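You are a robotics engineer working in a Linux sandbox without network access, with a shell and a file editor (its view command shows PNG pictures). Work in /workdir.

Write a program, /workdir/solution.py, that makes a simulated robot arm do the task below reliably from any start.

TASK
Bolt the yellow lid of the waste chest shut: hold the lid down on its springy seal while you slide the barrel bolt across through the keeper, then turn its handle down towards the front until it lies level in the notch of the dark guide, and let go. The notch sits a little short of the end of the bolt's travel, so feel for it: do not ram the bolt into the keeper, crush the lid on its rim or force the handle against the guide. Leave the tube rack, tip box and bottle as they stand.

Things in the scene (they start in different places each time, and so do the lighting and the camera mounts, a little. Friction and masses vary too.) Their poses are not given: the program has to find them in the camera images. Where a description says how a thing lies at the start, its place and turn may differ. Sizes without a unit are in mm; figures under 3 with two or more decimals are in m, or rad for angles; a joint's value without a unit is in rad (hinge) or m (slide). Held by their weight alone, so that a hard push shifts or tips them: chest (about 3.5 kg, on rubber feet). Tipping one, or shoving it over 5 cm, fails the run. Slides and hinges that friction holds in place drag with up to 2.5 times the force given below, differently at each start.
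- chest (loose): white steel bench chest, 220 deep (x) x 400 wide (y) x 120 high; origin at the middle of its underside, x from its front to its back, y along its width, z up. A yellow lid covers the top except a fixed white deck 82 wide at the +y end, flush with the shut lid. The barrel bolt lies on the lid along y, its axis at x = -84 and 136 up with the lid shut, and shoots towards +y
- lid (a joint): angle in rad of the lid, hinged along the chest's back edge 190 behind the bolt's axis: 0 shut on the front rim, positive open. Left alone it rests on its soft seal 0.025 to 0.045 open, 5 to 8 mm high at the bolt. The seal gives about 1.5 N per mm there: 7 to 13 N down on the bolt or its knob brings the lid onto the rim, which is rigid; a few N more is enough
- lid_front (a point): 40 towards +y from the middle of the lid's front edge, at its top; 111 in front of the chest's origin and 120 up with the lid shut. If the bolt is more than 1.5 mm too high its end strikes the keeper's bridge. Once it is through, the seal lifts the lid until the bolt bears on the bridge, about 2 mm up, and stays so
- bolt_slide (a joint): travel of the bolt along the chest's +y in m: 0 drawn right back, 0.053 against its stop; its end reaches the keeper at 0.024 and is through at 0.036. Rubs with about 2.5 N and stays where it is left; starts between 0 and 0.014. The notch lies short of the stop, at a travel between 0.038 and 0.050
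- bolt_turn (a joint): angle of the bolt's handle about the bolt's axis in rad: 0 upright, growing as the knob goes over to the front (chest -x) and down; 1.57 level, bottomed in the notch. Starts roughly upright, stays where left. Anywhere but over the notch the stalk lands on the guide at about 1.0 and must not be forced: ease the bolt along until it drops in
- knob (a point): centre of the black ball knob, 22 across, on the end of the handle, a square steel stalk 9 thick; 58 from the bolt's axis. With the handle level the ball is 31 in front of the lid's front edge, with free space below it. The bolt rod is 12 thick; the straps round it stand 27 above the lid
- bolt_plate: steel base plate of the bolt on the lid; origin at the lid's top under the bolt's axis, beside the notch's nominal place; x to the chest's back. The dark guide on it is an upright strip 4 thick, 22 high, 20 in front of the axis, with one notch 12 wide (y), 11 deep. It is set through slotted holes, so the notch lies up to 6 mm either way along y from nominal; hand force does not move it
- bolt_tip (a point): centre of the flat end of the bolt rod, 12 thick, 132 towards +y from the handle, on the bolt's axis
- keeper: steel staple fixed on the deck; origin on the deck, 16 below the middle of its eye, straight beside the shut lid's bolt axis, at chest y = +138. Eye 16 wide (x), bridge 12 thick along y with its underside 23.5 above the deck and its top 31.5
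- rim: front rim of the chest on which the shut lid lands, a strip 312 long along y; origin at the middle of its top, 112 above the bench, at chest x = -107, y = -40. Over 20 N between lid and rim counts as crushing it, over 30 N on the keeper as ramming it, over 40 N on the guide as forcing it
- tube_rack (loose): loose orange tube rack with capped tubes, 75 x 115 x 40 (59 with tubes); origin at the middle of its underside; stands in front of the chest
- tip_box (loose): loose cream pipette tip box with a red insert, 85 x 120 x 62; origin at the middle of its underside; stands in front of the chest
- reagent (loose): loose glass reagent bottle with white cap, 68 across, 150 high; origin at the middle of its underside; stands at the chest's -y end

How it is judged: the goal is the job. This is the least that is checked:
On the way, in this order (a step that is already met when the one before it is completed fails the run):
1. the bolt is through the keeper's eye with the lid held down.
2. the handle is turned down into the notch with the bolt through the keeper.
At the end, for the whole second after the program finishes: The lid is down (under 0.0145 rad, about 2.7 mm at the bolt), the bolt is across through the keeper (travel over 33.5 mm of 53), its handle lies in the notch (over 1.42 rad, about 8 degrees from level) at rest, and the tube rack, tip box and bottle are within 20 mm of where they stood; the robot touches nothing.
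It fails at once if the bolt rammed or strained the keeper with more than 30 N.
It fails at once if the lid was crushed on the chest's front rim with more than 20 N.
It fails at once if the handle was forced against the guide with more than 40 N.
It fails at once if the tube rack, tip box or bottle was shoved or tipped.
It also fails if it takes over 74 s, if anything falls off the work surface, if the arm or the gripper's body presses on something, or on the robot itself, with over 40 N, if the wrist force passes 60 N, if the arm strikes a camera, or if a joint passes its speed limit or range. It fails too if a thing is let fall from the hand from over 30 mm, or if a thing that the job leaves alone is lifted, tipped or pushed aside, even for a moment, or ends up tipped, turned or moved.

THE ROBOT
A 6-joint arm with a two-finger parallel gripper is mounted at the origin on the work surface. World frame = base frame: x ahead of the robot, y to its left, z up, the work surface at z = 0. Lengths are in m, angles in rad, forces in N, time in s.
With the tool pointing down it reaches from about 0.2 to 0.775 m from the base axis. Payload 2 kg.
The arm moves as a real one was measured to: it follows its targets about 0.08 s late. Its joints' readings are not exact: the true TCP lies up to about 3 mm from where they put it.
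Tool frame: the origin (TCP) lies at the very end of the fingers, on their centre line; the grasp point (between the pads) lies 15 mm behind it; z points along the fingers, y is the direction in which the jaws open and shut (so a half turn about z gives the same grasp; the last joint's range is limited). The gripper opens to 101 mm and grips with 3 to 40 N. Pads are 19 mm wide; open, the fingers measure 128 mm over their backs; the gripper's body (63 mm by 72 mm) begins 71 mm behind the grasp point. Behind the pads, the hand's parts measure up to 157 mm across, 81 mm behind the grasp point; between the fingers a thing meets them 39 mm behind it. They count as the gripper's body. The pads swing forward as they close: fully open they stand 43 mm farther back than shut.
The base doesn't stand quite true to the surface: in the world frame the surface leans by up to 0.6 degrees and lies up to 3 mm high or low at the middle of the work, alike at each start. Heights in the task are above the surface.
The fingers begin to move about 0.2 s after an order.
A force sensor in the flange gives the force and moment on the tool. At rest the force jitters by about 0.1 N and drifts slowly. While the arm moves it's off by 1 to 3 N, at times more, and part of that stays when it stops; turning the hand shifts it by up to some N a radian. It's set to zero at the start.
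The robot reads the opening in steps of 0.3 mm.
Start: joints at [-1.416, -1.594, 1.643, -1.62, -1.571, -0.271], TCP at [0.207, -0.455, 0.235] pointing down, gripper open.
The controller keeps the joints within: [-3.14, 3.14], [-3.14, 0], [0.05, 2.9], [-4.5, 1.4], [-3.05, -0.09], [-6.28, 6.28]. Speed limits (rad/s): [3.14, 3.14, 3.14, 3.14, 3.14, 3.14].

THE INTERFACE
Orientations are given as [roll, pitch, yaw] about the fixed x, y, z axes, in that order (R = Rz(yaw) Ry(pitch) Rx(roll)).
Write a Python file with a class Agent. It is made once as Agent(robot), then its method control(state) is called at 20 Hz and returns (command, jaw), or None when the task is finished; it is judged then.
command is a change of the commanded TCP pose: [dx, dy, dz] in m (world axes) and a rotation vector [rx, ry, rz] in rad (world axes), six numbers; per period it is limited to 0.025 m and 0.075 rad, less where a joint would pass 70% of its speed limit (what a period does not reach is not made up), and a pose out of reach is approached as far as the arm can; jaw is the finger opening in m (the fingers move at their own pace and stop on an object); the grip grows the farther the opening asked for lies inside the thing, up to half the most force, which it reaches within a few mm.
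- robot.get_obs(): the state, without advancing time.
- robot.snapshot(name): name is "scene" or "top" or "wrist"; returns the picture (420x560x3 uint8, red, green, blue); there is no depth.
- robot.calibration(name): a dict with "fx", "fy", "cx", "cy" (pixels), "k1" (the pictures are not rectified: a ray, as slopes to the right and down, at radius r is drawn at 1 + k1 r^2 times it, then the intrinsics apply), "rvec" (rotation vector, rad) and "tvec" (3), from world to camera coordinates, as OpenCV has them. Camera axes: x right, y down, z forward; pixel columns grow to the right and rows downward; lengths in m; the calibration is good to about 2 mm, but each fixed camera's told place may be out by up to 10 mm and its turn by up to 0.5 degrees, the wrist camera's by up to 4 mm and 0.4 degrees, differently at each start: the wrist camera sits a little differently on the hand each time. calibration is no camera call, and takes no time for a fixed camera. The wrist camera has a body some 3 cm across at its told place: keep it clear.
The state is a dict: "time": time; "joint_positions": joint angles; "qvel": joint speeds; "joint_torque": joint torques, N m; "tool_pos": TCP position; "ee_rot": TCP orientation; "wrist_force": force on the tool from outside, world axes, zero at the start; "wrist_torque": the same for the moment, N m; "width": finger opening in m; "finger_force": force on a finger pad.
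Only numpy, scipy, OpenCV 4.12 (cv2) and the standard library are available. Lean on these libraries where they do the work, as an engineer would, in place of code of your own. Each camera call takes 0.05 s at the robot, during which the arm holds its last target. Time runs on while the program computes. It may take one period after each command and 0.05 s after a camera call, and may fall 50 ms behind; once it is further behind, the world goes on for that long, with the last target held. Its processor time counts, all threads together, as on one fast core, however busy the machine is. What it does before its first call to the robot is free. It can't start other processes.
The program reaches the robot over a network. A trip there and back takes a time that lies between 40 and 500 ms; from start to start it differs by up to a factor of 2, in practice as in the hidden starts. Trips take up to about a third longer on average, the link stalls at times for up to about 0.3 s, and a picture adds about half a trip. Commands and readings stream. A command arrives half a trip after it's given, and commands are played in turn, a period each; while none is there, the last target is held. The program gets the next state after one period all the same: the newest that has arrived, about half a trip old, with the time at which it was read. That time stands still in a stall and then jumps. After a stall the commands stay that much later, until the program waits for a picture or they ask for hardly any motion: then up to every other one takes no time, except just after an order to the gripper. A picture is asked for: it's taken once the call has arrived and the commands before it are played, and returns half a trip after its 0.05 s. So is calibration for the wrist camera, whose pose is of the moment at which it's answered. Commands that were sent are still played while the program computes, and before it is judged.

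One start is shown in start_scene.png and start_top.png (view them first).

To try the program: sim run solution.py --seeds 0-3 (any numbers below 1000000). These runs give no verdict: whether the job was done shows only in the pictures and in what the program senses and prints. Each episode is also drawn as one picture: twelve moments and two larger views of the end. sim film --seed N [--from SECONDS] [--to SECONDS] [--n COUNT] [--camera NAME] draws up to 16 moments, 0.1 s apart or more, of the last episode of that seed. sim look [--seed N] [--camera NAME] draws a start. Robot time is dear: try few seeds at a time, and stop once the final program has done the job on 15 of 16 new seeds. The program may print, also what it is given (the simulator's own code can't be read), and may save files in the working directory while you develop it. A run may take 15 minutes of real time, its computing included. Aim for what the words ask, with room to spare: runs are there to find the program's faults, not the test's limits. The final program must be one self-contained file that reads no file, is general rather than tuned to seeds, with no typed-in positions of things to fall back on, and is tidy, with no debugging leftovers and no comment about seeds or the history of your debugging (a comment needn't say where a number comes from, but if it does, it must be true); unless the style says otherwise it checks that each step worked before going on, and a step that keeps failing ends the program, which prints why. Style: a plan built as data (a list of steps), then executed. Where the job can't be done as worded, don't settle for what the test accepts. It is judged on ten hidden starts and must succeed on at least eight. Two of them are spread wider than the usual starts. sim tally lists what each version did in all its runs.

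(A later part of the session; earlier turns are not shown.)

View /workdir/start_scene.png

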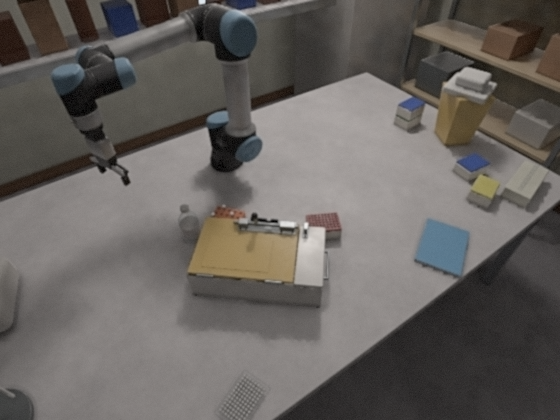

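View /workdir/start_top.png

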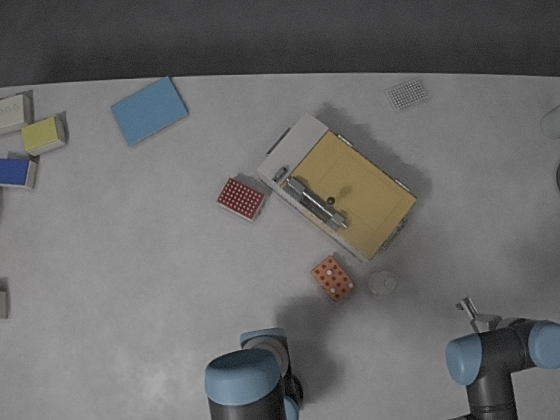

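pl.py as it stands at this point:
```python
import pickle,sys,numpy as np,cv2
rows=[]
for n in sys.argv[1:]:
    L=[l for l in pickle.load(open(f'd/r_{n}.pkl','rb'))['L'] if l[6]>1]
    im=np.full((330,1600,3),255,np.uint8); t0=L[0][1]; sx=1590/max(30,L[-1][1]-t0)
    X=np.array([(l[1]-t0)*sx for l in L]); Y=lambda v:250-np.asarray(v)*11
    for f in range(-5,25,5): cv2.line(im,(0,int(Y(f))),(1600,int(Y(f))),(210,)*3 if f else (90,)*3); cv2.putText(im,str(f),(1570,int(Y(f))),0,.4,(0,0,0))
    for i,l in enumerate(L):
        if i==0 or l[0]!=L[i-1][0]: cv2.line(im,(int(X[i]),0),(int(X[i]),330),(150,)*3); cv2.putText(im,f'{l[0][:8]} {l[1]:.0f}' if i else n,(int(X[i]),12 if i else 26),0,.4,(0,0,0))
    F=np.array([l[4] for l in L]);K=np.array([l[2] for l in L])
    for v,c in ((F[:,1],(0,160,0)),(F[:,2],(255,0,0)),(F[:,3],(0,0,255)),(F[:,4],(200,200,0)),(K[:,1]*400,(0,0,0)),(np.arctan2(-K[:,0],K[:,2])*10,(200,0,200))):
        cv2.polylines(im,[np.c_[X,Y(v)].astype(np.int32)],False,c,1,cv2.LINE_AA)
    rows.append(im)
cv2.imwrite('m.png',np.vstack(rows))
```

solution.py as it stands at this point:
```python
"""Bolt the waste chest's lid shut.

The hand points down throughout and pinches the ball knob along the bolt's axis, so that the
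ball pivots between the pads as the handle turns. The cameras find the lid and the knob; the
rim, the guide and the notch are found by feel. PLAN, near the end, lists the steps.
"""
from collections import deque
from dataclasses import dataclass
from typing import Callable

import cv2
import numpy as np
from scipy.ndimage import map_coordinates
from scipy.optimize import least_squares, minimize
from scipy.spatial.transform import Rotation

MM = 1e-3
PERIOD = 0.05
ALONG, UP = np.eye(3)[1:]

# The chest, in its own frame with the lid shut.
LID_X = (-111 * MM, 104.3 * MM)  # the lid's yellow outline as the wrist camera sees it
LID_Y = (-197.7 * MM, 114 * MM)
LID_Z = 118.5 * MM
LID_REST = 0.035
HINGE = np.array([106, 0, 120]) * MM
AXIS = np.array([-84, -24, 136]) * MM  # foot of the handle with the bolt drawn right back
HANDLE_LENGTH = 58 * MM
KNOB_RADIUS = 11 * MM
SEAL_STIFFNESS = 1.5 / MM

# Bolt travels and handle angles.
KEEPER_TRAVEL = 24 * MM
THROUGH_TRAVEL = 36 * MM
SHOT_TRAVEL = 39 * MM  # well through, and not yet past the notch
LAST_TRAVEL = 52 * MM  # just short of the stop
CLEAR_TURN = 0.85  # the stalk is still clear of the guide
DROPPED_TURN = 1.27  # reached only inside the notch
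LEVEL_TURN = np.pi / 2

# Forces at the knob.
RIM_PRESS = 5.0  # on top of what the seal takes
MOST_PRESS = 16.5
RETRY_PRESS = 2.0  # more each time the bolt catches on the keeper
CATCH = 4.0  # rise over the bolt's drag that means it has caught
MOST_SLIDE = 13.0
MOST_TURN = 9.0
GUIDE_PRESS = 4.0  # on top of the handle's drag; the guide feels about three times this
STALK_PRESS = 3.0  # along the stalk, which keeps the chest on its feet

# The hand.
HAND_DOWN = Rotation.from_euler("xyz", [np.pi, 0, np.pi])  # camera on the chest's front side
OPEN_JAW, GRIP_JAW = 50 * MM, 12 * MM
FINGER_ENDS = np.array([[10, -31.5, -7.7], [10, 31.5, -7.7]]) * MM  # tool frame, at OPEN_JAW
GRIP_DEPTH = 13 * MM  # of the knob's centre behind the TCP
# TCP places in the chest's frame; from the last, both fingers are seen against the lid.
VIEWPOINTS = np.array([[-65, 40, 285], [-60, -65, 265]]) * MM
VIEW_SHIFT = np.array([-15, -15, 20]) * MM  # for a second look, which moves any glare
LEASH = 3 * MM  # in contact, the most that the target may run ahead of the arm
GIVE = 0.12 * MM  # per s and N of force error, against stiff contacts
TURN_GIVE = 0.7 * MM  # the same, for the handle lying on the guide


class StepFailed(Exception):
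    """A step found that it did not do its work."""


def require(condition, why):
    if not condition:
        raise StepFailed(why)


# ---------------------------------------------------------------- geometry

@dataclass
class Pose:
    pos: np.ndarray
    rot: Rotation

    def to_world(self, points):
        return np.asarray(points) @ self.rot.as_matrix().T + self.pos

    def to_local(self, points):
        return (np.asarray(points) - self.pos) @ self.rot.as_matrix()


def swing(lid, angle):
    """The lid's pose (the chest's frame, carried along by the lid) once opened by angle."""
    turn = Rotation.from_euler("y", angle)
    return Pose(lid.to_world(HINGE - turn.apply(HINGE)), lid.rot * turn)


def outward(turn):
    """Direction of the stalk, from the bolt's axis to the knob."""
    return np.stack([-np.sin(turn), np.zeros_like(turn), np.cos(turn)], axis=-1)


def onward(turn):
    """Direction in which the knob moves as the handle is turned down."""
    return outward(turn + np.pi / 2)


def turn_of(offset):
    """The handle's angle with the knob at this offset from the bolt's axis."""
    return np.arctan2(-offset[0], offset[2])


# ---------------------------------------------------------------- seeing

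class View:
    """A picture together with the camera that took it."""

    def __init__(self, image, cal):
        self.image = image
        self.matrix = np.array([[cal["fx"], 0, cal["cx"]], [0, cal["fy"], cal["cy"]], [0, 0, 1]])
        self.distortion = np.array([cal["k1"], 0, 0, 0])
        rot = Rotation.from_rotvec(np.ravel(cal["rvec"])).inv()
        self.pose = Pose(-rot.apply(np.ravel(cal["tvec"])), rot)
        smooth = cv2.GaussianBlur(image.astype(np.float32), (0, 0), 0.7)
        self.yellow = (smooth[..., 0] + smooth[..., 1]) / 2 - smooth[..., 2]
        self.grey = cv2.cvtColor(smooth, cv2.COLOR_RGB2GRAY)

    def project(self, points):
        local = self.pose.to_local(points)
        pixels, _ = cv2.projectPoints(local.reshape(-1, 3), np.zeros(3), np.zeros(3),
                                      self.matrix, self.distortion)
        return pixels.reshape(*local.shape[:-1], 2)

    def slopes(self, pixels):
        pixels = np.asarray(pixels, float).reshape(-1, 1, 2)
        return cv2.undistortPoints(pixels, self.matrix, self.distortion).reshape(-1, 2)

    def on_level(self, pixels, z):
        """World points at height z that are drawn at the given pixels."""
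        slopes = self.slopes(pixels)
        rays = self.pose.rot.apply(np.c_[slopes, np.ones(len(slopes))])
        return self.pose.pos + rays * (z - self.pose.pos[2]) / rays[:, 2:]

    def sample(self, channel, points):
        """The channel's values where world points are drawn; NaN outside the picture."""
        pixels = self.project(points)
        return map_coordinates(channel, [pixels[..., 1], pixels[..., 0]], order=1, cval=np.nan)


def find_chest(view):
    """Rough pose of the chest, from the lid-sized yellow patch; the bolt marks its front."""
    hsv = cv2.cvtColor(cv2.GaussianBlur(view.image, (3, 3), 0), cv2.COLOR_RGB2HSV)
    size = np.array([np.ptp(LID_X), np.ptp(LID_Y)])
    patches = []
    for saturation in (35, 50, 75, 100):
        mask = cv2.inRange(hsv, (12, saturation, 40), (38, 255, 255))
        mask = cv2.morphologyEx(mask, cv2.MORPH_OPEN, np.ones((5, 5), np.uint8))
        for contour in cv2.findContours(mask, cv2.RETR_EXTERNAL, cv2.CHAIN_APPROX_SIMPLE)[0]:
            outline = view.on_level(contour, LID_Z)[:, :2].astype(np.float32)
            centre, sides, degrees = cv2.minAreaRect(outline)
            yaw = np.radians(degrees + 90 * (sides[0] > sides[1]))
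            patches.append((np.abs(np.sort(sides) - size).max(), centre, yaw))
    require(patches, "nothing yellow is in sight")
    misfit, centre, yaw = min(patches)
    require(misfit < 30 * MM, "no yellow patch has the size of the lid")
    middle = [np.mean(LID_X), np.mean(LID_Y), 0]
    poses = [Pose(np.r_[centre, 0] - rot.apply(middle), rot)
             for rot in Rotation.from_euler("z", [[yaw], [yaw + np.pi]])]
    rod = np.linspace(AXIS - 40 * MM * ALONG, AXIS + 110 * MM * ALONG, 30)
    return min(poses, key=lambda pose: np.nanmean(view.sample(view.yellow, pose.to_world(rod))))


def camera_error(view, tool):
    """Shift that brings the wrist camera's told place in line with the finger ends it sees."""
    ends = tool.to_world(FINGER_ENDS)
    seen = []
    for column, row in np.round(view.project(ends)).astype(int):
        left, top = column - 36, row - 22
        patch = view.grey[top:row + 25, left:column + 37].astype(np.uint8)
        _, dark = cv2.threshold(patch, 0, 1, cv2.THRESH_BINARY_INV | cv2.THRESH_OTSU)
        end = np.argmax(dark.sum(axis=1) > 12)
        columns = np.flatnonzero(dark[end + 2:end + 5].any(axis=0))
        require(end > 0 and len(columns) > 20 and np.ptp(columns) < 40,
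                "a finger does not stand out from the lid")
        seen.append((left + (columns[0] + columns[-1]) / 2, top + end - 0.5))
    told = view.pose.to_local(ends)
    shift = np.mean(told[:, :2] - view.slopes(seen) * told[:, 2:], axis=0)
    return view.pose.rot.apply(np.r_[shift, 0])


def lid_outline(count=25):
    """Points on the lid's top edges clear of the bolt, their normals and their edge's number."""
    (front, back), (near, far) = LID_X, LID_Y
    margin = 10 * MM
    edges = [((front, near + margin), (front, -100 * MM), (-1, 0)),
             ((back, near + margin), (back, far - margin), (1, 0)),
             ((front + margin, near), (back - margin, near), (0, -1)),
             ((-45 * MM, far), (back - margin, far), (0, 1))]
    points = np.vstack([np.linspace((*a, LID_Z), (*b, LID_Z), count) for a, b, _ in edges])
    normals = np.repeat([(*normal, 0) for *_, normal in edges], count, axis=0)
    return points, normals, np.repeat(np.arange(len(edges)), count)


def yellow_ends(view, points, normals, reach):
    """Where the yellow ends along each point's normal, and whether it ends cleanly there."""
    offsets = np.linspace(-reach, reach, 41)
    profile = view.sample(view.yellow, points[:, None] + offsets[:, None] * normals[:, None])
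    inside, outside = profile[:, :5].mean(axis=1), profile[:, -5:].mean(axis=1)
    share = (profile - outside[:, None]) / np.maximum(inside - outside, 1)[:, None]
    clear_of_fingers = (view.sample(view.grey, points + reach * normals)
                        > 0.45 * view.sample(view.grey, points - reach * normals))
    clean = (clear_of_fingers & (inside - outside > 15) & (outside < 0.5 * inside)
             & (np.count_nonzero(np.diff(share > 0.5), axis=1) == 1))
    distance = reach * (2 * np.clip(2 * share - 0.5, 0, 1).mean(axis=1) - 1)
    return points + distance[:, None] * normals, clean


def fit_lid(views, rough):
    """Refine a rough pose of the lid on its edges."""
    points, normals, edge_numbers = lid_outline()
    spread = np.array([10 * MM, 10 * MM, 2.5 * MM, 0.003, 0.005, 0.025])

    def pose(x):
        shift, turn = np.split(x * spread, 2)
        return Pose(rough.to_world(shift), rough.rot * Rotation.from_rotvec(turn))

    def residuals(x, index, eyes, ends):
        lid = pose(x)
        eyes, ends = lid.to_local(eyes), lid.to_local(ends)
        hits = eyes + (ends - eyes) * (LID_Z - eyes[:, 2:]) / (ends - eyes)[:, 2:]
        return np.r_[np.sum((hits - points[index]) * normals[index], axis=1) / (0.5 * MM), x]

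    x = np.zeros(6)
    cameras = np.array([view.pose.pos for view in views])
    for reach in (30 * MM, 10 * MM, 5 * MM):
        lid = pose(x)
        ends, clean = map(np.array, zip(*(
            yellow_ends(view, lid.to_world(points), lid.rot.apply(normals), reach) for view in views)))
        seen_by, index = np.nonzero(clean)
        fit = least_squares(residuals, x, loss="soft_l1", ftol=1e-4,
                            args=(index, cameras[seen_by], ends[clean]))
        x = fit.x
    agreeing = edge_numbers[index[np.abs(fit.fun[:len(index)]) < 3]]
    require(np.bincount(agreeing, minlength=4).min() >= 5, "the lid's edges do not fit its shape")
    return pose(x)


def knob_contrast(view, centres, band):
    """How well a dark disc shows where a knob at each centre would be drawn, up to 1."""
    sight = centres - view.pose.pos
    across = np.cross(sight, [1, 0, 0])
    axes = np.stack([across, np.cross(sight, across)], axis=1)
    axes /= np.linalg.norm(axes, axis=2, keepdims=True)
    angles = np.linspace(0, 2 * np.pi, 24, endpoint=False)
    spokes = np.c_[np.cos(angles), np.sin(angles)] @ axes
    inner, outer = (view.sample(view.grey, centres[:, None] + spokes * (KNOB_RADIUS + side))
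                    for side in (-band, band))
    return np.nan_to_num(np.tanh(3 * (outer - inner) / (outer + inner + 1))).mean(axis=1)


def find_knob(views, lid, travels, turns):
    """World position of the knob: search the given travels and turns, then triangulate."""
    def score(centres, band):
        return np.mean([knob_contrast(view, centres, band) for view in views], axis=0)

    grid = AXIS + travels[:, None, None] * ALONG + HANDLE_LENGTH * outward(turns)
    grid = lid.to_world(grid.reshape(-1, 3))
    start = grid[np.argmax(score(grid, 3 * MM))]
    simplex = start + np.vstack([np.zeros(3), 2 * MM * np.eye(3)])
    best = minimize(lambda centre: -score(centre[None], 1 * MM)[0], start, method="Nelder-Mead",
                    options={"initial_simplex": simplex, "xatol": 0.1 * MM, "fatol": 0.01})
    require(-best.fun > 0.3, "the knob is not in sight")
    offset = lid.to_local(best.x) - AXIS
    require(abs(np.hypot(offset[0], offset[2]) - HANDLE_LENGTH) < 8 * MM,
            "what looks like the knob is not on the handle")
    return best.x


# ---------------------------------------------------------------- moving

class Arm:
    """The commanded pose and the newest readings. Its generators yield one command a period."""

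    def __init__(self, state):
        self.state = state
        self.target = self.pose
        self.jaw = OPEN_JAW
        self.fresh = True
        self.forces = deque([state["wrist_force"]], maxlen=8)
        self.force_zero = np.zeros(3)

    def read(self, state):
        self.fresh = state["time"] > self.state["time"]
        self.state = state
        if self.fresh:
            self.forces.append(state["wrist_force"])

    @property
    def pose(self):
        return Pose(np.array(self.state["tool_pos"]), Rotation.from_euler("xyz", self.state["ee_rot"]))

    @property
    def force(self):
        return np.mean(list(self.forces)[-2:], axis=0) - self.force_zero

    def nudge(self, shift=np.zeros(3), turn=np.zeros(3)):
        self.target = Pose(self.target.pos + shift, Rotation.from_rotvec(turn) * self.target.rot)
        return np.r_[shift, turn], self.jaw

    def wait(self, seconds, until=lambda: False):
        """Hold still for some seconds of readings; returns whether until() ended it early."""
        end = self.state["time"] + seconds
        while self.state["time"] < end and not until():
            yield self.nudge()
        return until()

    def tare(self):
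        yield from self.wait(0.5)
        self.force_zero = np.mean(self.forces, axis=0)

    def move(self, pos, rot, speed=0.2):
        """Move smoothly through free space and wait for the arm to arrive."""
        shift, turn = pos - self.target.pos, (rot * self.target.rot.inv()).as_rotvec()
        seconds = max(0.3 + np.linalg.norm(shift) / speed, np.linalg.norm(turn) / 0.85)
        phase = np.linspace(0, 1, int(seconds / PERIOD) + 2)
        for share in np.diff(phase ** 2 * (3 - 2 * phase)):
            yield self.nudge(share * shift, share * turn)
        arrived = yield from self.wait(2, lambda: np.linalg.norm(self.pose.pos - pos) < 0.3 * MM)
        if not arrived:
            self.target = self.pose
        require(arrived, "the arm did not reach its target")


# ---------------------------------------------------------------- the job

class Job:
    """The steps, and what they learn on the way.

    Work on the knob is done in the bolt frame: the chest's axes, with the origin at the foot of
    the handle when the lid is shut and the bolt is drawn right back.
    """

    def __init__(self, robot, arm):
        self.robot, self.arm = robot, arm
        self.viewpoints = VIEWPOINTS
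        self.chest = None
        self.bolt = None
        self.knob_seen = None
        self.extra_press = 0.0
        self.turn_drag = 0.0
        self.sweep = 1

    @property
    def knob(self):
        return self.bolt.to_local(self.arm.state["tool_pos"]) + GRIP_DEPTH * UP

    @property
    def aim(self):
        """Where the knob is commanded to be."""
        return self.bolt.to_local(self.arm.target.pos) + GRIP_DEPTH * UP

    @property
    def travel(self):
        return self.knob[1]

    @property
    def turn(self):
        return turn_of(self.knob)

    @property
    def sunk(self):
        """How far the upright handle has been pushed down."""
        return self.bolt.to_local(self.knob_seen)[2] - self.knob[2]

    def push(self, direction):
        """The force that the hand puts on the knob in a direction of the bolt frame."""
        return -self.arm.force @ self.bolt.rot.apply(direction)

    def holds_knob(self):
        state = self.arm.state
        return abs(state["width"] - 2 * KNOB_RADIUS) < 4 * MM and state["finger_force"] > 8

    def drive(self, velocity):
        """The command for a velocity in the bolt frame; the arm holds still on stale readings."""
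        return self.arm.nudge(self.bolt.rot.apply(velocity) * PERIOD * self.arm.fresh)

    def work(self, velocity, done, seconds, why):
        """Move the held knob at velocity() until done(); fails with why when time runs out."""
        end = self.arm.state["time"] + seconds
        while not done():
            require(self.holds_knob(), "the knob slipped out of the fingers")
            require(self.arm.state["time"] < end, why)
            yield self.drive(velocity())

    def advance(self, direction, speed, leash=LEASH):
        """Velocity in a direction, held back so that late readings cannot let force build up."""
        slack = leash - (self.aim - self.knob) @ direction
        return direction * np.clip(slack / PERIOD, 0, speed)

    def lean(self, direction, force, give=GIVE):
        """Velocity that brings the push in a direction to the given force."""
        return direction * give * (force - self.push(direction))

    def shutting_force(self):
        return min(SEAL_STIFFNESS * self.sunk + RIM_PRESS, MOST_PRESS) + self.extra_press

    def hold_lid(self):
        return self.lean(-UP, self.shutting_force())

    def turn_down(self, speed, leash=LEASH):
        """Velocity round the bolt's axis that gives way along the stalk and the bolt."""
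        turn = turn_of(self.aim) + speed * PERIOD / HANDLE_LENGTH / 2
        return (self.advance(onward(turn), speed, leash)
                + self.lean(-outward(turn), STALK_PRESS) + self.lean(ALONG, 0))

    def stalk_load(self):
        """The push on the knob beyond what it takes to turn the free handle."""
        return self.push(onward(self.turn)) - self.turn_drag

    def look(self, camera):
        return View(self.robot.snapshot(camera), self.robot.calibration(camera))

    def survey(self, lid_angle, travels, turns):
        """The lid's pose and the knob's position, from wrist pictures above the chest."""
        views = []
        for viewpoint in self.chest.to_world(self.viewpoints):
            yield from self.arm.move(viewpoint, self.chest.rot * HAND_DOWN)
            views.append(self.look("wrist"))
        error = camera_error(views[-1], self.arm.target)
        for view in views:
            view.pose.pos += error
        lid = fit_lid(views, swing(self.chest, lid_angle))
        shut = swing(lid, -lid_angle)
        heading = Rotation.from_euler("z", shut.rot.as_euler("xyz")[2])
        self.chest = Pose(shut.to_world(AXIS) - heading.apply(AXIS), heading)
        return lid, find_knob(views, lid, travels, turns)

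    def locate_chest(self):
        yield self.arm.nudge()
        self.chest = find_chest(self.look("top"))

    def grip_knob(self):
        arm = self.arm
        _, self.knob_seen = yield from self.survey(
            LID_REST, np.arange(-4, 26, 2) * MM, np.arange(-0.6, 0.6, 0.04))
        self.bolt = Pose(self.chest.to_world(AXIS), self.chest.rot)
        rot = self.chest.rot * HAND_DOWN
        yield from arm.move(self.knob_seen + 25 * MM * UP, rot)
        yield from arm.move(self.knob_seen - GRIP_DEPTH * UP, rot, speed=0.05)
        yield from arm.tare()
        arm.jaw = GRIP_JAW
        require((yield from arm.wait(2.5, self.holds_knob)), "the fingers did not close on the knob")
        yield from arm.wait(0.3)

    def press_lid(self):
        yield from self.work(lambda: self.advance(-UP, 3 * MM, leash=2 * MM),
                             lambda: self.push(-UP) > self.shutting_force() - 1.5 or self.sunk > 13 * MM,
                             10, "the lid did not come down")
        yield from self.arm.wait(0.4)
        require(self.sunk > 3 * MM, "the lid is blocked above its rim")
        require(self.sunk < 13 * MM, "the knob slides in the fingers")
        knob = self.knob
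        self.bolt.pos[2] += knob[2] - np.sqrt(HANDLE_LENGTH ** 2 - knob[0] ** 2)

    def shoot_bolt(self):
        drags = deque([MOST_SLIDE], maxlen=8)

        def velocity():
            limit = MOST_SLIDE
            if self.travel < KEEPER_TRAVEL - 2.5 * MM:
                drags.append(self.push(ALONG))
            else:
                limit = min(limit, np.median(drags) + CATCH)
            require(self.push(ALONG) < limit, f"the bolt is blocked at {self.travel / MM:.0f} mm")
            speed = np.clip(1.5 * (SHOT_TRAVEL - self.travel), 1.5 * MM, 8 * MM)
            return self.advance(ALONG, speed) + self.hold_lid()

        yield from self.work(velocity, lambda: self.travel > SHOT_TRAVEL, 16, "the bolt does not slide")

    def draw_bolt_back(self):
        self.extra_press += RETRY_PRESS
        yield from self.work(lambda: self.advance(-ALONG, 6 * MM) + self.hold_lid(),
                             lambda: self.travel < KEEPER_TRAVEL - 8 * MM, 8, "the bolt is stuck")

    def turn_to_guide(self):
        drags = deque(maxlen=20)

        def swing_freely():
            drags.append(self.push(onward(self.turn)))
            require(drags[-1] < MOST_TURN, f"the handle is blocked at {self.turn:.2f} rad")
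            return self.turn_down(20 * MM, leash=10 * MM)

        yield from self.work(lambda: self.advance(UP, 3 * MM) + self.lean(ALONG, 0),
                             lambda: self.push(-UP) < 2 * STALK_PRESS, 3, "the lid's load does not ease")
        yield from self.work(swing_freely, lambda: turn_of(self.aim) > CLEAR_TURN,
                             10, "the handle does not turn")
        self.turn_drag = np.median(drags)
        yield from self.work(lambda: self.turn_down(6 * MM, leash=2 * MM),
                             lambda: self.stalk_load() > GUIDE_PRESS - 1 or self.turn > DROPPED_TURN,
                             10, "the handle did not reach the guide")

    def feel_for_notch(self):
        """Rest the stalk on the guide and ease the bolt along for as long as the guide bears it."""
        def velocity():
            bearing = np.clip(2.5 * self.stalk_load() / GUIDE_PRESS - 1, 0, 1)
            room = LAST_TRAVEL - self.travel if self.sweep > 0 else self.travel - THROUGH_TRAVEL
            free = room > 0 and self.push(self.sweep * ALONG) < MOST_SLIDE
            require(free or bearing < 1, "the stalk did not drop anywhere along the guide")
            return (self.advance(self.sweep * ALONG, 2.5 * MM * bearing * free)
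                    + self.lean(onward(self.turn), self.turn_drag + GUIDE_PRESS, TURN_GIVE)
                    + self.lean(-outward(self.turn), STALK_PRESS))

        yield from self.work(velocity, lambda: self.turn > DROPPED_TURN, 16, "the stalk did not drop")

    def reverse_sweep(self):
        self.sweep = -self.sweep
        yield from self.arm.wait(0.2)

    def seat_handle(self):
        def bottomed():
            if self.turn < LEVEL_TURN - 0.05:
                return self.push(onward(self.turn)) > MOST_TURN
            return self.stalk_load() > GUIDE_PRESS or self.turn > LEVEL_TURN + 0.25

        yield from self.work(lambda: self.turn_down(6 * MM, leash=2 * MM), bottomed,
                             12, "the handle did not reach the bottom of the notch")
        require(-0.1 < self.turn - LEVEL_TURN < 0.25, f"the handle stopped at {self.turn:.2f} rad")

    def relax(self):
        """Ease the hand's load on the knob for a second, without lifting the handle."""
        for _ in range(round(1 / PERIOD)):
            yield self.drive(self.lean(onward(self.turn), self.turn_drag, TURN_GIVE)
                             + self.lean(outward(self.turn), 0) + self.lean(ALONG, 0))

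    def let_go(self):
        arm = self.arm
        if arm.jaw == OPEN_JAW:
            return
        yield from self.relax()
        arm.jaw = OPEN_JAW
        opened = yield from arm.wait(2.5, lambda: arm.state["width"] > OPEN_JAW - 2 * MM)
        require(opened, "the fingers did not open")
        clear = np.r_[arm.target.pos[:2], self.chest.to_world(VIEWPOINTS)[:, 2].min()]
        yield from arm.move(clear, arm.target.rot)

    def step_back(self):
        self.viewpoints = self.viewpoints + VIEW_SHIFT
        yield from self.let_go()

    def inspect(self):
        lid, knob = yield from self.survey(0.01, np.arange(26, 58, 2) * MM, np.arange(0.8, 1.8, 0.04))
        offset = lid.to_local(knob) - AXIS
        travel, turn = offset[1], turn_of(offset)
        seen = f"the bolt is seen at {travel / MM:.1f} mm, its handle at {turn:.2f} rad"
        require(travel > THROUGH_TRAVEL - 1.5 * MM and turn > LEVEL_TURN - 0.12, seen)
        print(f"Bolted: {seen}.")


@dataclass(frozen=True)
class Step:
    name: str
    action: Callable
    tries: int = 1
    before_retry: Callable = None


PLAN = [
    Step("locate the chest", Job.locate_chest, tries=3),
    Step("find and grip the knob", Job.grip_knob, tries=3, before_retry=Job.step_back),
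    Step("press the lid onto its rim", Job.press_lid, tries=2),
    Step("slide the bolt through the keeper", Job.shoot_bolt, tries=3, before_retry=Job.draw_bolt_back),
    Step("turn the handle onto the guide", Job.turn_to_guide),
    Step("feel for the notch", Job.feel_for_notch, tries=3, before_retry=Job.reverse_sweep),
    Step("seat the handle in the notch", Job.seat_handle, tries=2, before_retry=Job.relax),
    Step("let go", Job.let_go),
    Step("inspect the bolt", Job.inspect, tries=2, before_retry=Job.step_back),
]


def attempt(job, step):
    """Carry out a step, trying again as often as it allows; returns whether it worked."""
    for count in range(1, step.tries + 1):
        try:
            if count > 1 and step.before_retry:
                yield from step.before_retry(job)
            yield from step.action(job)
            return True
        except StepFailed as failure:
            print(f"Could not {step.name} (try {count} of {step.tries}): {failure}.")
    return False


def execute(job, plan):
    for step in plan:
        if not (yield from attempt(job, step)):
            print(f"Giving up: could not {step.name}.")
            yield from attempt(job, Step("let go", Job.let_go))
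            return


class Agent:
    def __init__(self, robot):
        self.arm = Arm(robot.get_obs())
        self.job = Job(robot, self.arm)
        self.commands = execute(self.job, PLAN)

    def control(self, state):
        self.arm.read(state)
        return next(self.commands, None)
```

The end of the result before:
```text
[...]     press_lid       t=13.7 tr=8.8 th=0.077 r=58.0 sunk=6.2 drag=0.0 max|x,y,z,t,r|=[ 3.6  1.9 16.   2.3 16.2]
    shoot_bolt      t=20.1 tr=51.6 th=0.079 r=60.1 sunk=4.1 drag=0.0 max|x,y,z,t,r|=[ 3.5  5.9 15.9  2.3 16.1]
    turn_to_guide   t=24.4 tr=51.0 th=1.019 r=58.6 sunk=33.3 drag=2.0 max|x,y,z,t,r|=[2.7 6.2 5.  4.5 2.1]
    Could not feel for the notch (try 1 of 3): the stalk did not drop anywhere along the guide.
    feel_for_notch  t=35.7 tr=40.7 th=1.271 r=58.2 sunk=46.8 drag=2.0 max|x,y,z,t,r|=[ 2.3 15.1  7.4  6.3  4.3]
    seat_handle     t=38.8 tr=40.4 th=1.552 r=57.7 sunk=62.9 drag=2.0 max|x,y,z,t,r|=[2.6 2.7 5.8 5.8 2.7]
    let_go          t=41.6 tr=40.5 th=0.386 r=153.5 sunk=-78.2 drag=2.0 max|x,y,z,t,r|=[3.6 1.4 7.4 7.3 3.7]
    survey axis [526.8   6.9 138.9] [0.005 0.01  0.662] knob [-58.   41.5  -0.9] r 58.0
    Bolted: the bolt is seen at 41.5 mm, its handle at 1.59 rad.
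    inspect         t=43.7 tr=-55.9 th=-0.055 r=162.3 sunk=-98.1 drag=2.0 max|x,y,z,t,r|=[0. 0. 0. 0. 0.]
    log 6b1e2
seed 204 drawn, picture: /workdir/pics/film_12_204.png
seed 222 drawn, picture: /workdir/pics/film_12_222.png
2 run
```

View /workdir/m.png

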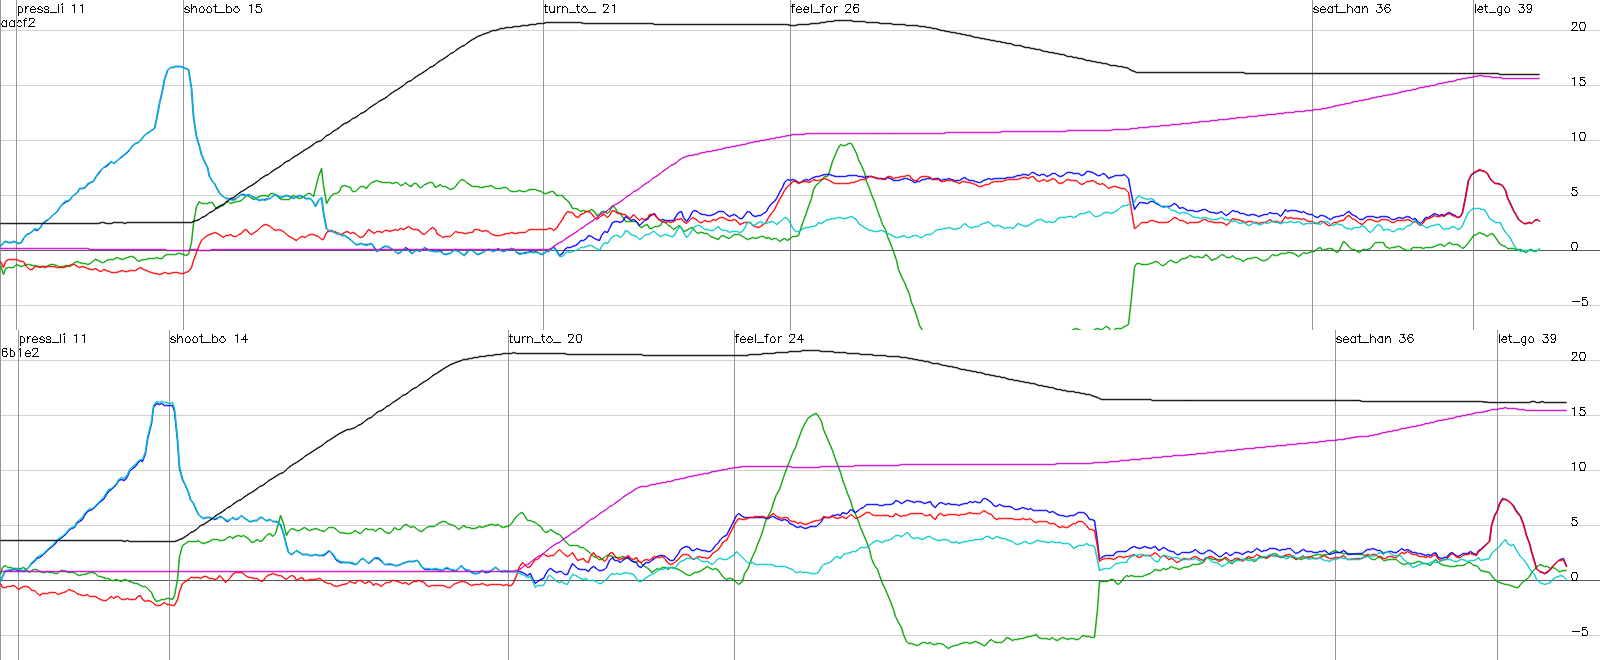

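```bash
cd /workdir; sed -i 's/^LAST_TRAVEL = 52 \* MM.*/LAST_TRAVEL = 51 * MM  # short of the stop/' solution.py
cat solution.py devtail.py > fault.py; cat >> fault.py <<'E'
_hl=Job.hold_lid
Job.hold_lid=lambda s: _hl(s) if s.extra_press else UP*(.006 if s.sunk>.003 else 0)
E
sim run fault.py --seeds 221 | tee out.txt; python3 pl.py $(awk '$1=="log"{print $2}' out.txt)
```

View /workdir/m.png

```text
seed 221: ran (38.44 s, 0.1 s of it while the program computed)
  peaks (forces smoothed over 0.04 s; joint_speed as a share of its limit): {'wrist_N': 17.32, 'joint_speed': 0.58}
  printed:
    survey axis [ 440.1 -127.   143.6] [-0.005  0.024 -0.214] knob [ 5.5 -1.1 57.8] r 58.1
    grip_knob       t=8.0 tr=-0.7 th=-0.115 r=64.7 sunk=-0.0 drag=0.0 max|x,y,z,t,r|=[1.1 1.4 1.  1.1 0.9]
    press_lid       t=11.0 tr=-0.8 th=-0.146 r=58.0 sunk=6.6 drag=0.0 max|x,y,z,t,r|=[ 1.2  2.9 17.3  1.9 17.3]
    Could not slide the bolt through the keeper (try 1 of 3): the bolt is blocked at 24 mm.
    shoot_bolt      t=20.7 tr=39.1 th=-0.137 r=58.5 sunk=6.0 drag=0.0 max|x,y,z,t,r|=[ 3.  16.  17.2  2.5 17.1]
    turn_to_guide   t=28.6 tr=38.5 th=1.270 r=58.8 sunk=46.6 drag=3.6 max|x,y,z,t,r|=[3.9 5.7 9.9 4.3 9.8]
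    feel_for_notch  t=28.6 tr=38.5 th=1.270 r=58.8 sunk=46.6 drag=3.6 max|x,y,z,t,r|=[0. 0. 0. 0. 0.]
    seat_handle     t=31.8 tr=38.3 th=1.591 r=58.5 sunk=65.2 drag=3.6 max|x,y,z,t,r|=[4.3 1.2 7.1 7.2 4.2]
    let_go          t=34.6 tr=38.4 th=0.393 r=153.3 sunk=-77.6 drag=3.6 max|x,y,z,t,r|=[ 6.2  0.5 10.4 10.6  5.8]
    survey axis [ 439.9 -126.8  139.9] [-0.005  0.005 -0.214] knob [-58.3  38.2  -0.6] r 58.3
    Bolted: the bolt is seen at 38.2 mm, its handle at 1.58 rad.
    inspect         t=36.8 tr=-41.0 th=-0.168 r=143.6 sunk=-77.6 drag=3.6 max|x,y,z,t,r|=[0. 0. 0. 0. 0.]
    log 89faa
seed 221 drawn, picture: /workdir/pics/film_13_221.png
1 run
```

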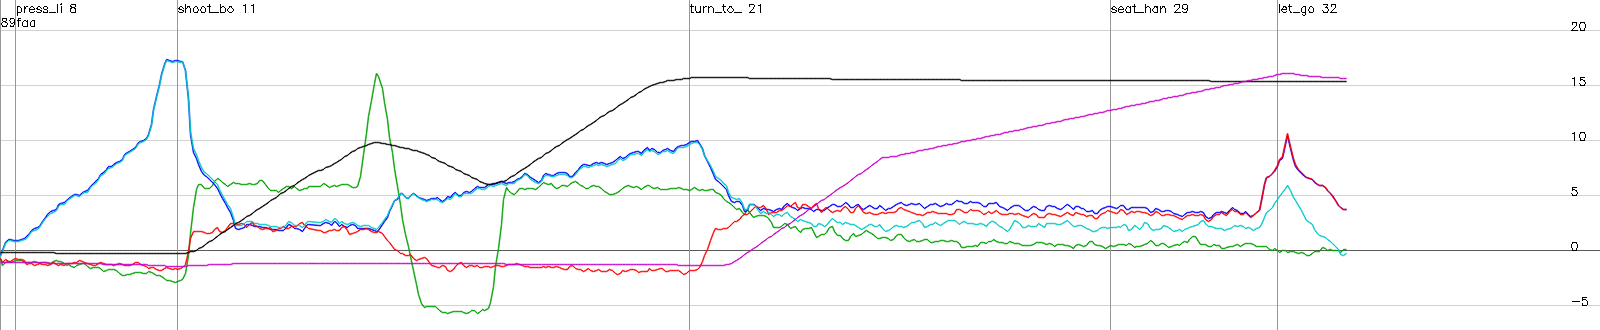

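```bash
cd /workdir; python3 - <<'E'
s=open('solution.py').read()
def R(a,b):
    global s
    assert s.count(a)==1,a
    s=s.replace(a,b)
R('''8, "the bolt is stuck")
''','''8, "the bolt is stuck")
        yield from self.press_lid()
''')
R('''    def seat_handle(self):
''','''    def seat_handle(self):
        def velocity():
            return self.turn_down(6 * MM if self.turn < LEVEL_TURN - 0.12 else 3 * MM, leash=2 * MM)

''')
R('''self.work(lambda: self.turn_down(6 * MM, leash=2 * MM), bottomed,
                             12,''','''self.work(velocity, bottomed, 12,''')
open('solution.py','w').write(s)
E
sim run solution.py --seeds 1000-1003
```

```text
seed 1000: ran (38.87 s, 0.06 s of it while the program computed)
  peaks (forces smoothed over 0.04 s; joint_speed as a share of its limit): {'wrist_N': 19.72, 'joint_speed': 0.54}
  printed:
    Bolted: the bolt is seen at 41.9 mm, its handle at 1.59 rad.
seed 1001: ran (42.4 s, 0.1 s of it while the program computed)
  peaks (forces smoothed over 0.04 s; joint_speed as a share of its limit): {'wrist_N': 19.1, 'joint_speed': 0.45}
  printed:
    Bolted: the bolt is seen at 46.1 mm, its handle at 1.57 rad.
seed 1002: ran (41.3 s, 0.05 s of it while the program computed)
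  peaks (forces smoothed over 0.04 s; joint_speed as a share of its limit): {'wrist_N': 17.79, 'joint_speed': 0.56}
  printed:
    Bolted: the bolt is seen at 44.2 mm, its handle at 1.61 rad.
seed 1003: ran (37.4 s, 0.1 s of it while the program computed)
  peaks (forces smoothed over 0.04 s; joint_speed as a share of its limit): {'wrist_N': 18.85, 'joint_speed': 0.47}
  printed:
    Bolted: the bolt is seen at 40.1 mm, its handle at 1.62 rad.
seed 1000 drawn, picture: /workdir/pics/film_17_1000.png
seed 1001 drawn, picture: /workdir/pics/film_17_1001.png
seed 1002 drawn, picture: /workdir/pics/film_17_1002.png
seed 1003 drawn, picture: /workdir/pics/film_17_1003.png
4 run
```

```bash
cd /workdir; sim run solution.py --seeds 1004-1009 | grep -v "printed:"
```

```text
seed 1004: ran (37.43 s, 0.05 s of it while the program computed)
  peaks (forces smoothed over 0.04 s; joint_speed as a share of its limit): {'wrist_N': 18.41, 'joint_speed': 0.54}
    Bolted: the bolt is seen at 43.5 mm, its handle at 1.57 rad.
seed 1005: ran (34.32 s, 0.06 s of it while the program computed)
  peaks (forces smoothed over 0.04 s; joint_speed as a share of its limit): {'wrist_N': 17.78, 'joint_speed': 0.47}
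    Bolted: the bolt is seen at 37.8 mm, its handle at 1.61 rad.
seed 1006: ran (39.58 s, 0.05 s of it while the program computed)
  peaks (forces smoothed over 0.04 s; joint_speed as a share of its limit): {'wrist_N': 17.92, 'joint_speed': 0.58}
    Bolted: the bolt is seen at 45.0 mm, its handle at 1.58 rad.
seed 1007: ran (34.18 s, 0.06 s of it while the program computed)
  peaks (forces smoothed over 0.04 s; joint_speed as a share of its limit): {'wrist_N': 21.42, 'joint_speed': 0.5}
    Bolted: the bolt is seen at 38.5 mm, its handle at 1.62 rad.
seed 1008: ran (36.41 s, 0.11 s of it while the program computed)
  peaks (forces smoothed over 0.04 s; joint_speed as a share of its limit): {'wrist_N': 16.29, 'joint_speed': 0.47}
    Bolted: the bolt is seen at 38.3 mm, its handle at 1.56 rad.
seed 1009: ran (37.66 s, 0.05 s of it while the program computed)
  peaks (forces smoothed over 0.04 s; joint_speed as a share of its limit): {'wrist_N': 18.58, 'joint_speed': 0.56}
    Bolted: the bolt is seen at 40.2 mm, its handle at 1.58 rad.
seed 1004 drawn, picture: /workdir/pics/film_23_1004.png
seed 1005 drawn, picture: /workdir/pics/film_23_1005.png
seed 1006 drawn, picture: /workdir/pics/film_23_1006.png
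seed 1007 drawn, picture: /workdir/pics/film_23_1007.png
seed 1008 drawn, picture: /workdir/pics/film_23_1008.png
seed 1009 drawn, picture: /workdir/pics/film_23_1009.png
6 run
```

```bash
cd /workdir; sim run solution.py --seeds 1010-1015 | grep -v "printed:"; python3 - <<'E'
import cv2,glob,numpy as np
W=[];S=[]
for s in range(1000,1016):
    im=cv2.imread(glob.glob(f'pics/film_*_{s}.png')[0])
    W.append(cv2.resize(im[675:945,:600],(450,203),interpolation=cv2.INTER_AREA))
    a,b=im[:225,:300],im[450:675,900:1200]
    S.append(cv2.resize(np.hstack([x[60:190,70:220] for x in (a,b,cv2.convertScaleAbs(cv2.absdiff(a,b),alpha=3))]),(450,130)))
g=lambda I:np.vstack([np.hstack(I[i*4:i*4+4]) for i in range(4)])
cv2.imwrite('m.png',np.vstack([g(W),g(S)]))
E
sim tally
```

View /workdir/m.png

```text
seed 1010: ran (10.7 s)
  peaks (forces smoothed over 0.04 s; joint_speed as a share of its limit): {'wrist_N': 0.79, 'joint_speed': 0.56}
    Could not find and grip the knob (try 1 of 3): a finger does not stand out from the lid.
    Could not find and grip the knob (try 2 of 3): a finger does not stand out from the lid.
    Could not find and grip the knob (try 3 of 3): a finger does not stand out from the lid.
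    Giving up: could not find and grip the knob.
seed 1011: ran (36.79 s, 0.05 s of it while the program computed)
  peaks (forces smoothed over 0.04 s; joint_speed as a share of its limit): {'wrist_N': 18.57, 'joint_speed': 0.45}
    Bolted: the bolt is seen at 39.3 mm, its handle at 1.57 rad.
seed 1012: ran (37.84 s, 0.06 s of it while the program computed)
  peaks (forces smoothed over 0.04 s; joint_speed as a share of its limit): {'wrist_N': 18.01, 'joint_speed': 0.43}
    Bolted: the bolt is seen at 38.7 mm, its handle at 1.56 rad.
seed 1013: ran (37.9 s, 0.05 s of it while the program computed)
  peaks (forces smoothed over 0.04 s; joint_speed as a share of its limit): {'wrist_N': 17.94, 'joint_speed': 0.57}
    Bolted: the bolt is seen at 42.3 mm, its handle at 1.60 rad.
seed 1014: ran (40.61 s, 0.06 s of it while the program computed)
  peaks (forces smoothed over 0.04 s; joint_speed as a share of its limit): {'wrist_N': 18.36, 'joint_speed': 0.49}
    Bolted: the bolt is seen at 45.8 mm, its handle at 1.57 rad.
seed 1015: ran (35.86 s, 0.1 s of it while the program computed)
  peaks (forces smoothed over 0.04 s; joint_speed as a share of its limit): {'wrist_N': 18.62, 'joint_speed': 0.53}
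    Could not find and grip the knob (try 1 of 3): the knob is not in sight.
    Bolted: the bolt is seen at 38.1 mm, its handle at 1.58 rad.
seed 1010 drawn, picture: /workdir/pics/film_29_1010.png
seed 1011 drawn, picture: /workdir/pics/film_29_1011.png
seed 1012 drawn, picture: /workdir/pics/film_29_1012.png
seed 1013 drawn, picture: /workdir/pics/film_29_1013.png
seed 1014 drawn, picture: /workdir/pics/film_29_1014.png
seed 1015 drawn, picture: /workdir/pics/film_29_1015.png
6 run
version 1, ex1.py: 1 runs, on seeds 0; peak wrist force 0 N, highest fall 0 mm, largest shift of a thing to be left alone 0 mm
version 2, ex2.py: 1 runs, on seeds 0; peak wrist force 0 N, highest fall 0 mm, largest shift of a thing to be left alone 0 mm
version 3, ex2.py: 1 runs, on seeds 0; peak wrist force 19 N, highest fall 0 mm, largest shift of a thing to be left alone 0 mm
version 4, dev.py: 3 runs, on seeds 0-2; peak wrist force 19 N, highest fall 0 mm, largest shift of a thing to be left alone 0 mm
version 5, dev.py: 4 runs, on seeds 0-1,3-4; peak wrist force 20 N, highest fall 0 mm, largest shift of a thing to be left alone 0 mm
version 6, fault.py: 2 runs, on seeds 204,222; peak wrist force 17 N, highest fall 0 mm, largest shift of a thing to be left alone 0 mm
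version 7, fault.py: 1 runs, on seeds 221; peak wrist force 17 N, highest fall 0 mm, largest shift of a thing to be left alone 0 mm
version 8, solution.py as it stands: 16 runs, on seeds 1000-1015; peak wrist force 21 N, highest fall 0 mm, largest shift of a thing to be left alone 0 mm
```

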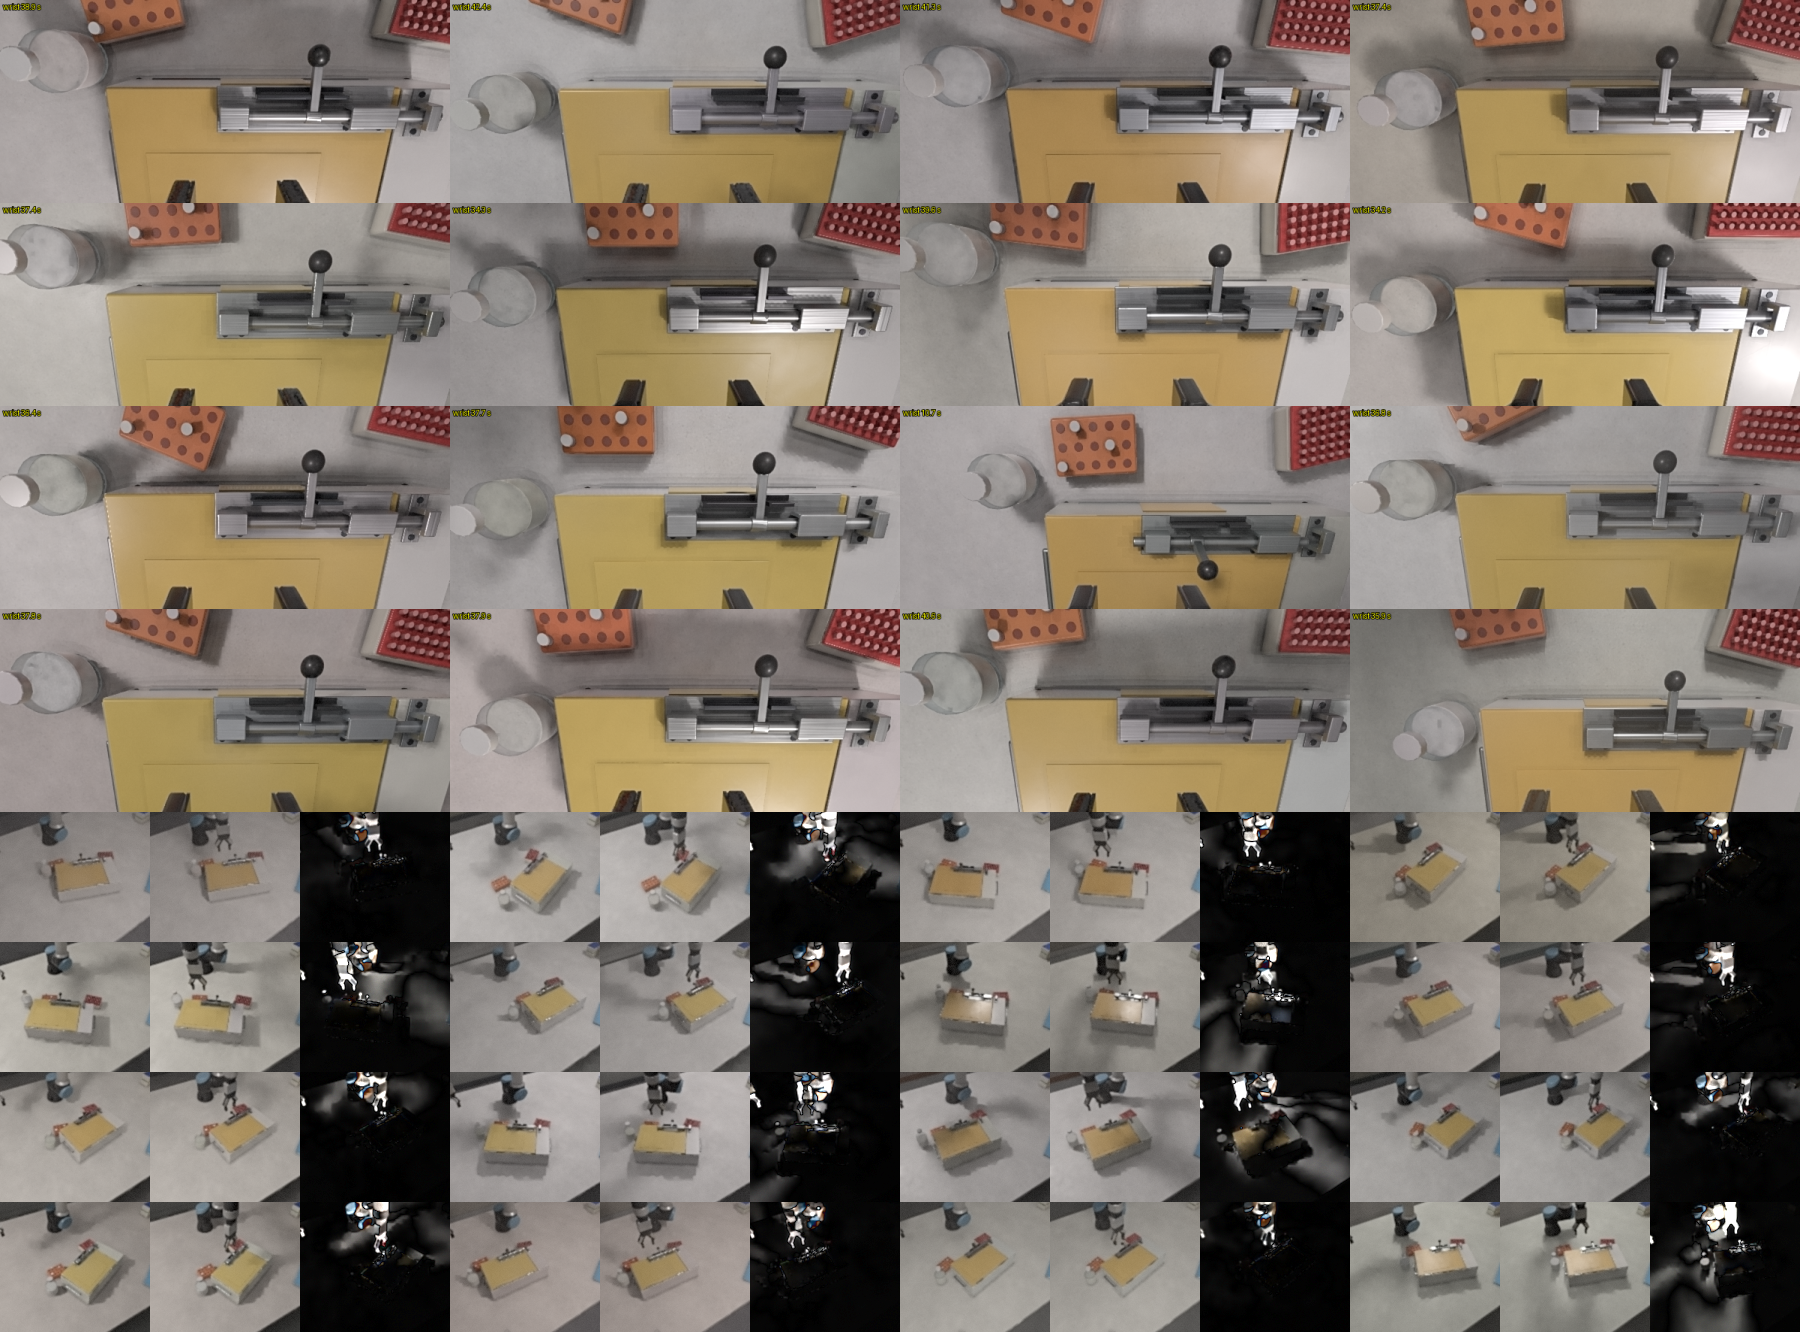

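```bash
cd /workdir; a=$(sim film --seed 1010 --from 4 --to 10.6 --n 6 --camera wrist | grep -o '/workdir[^ ]*png'); b=$(sim film --seed 1015 --from 3 --to 8 --n 6 --camera wrist | grep -o '/workdir[^ ]*png'); python3 -c "
import cv2,numpy as np
cv2.imwrite('pics/why.png',np.vstack([cv2.imread('$a'),cv2.imread('$b')]))"
mkdir -p dev; mv d ex1.py ex2.py vis.py t.py t2.py t3.py t4.py p2.py pl.py dev.py devtail.py fault.py out.txt looks.txt m.png dev/; rm -rf __pycache__; ls; grep -nE "seed|DBG|pickle|open\(|print\(" solution.py; sim tally | tail -1
```

View /workdir/pics/why.png

```text
dev
pics
solution.py
start_scene.png
start_top.png
554:        print(f"Bolted: {seen}.")
587:            print(f"Could not {step.name} (try {count} of {step.tries}): {failure}.")
594:            print(f"Giving up: could not {step.name}.")
version 8, solution.py as it stands: 16 runs, on seeds 1000-1015; peak wrist force 21 N, highest fall 0 mm, largest shift of a thing to be left alone 0 mm
```

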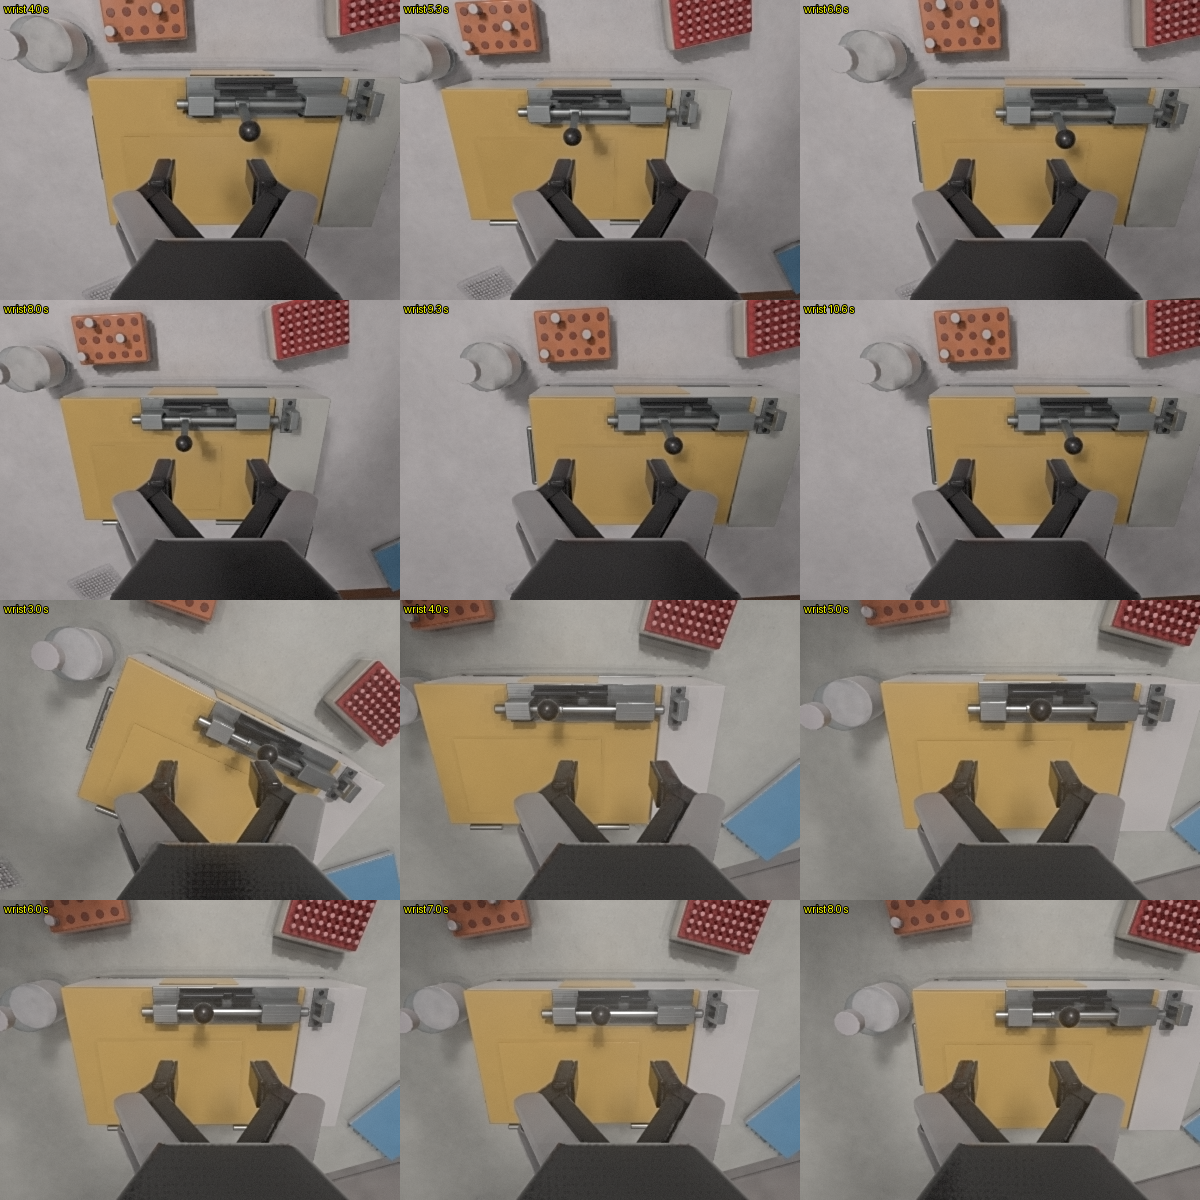

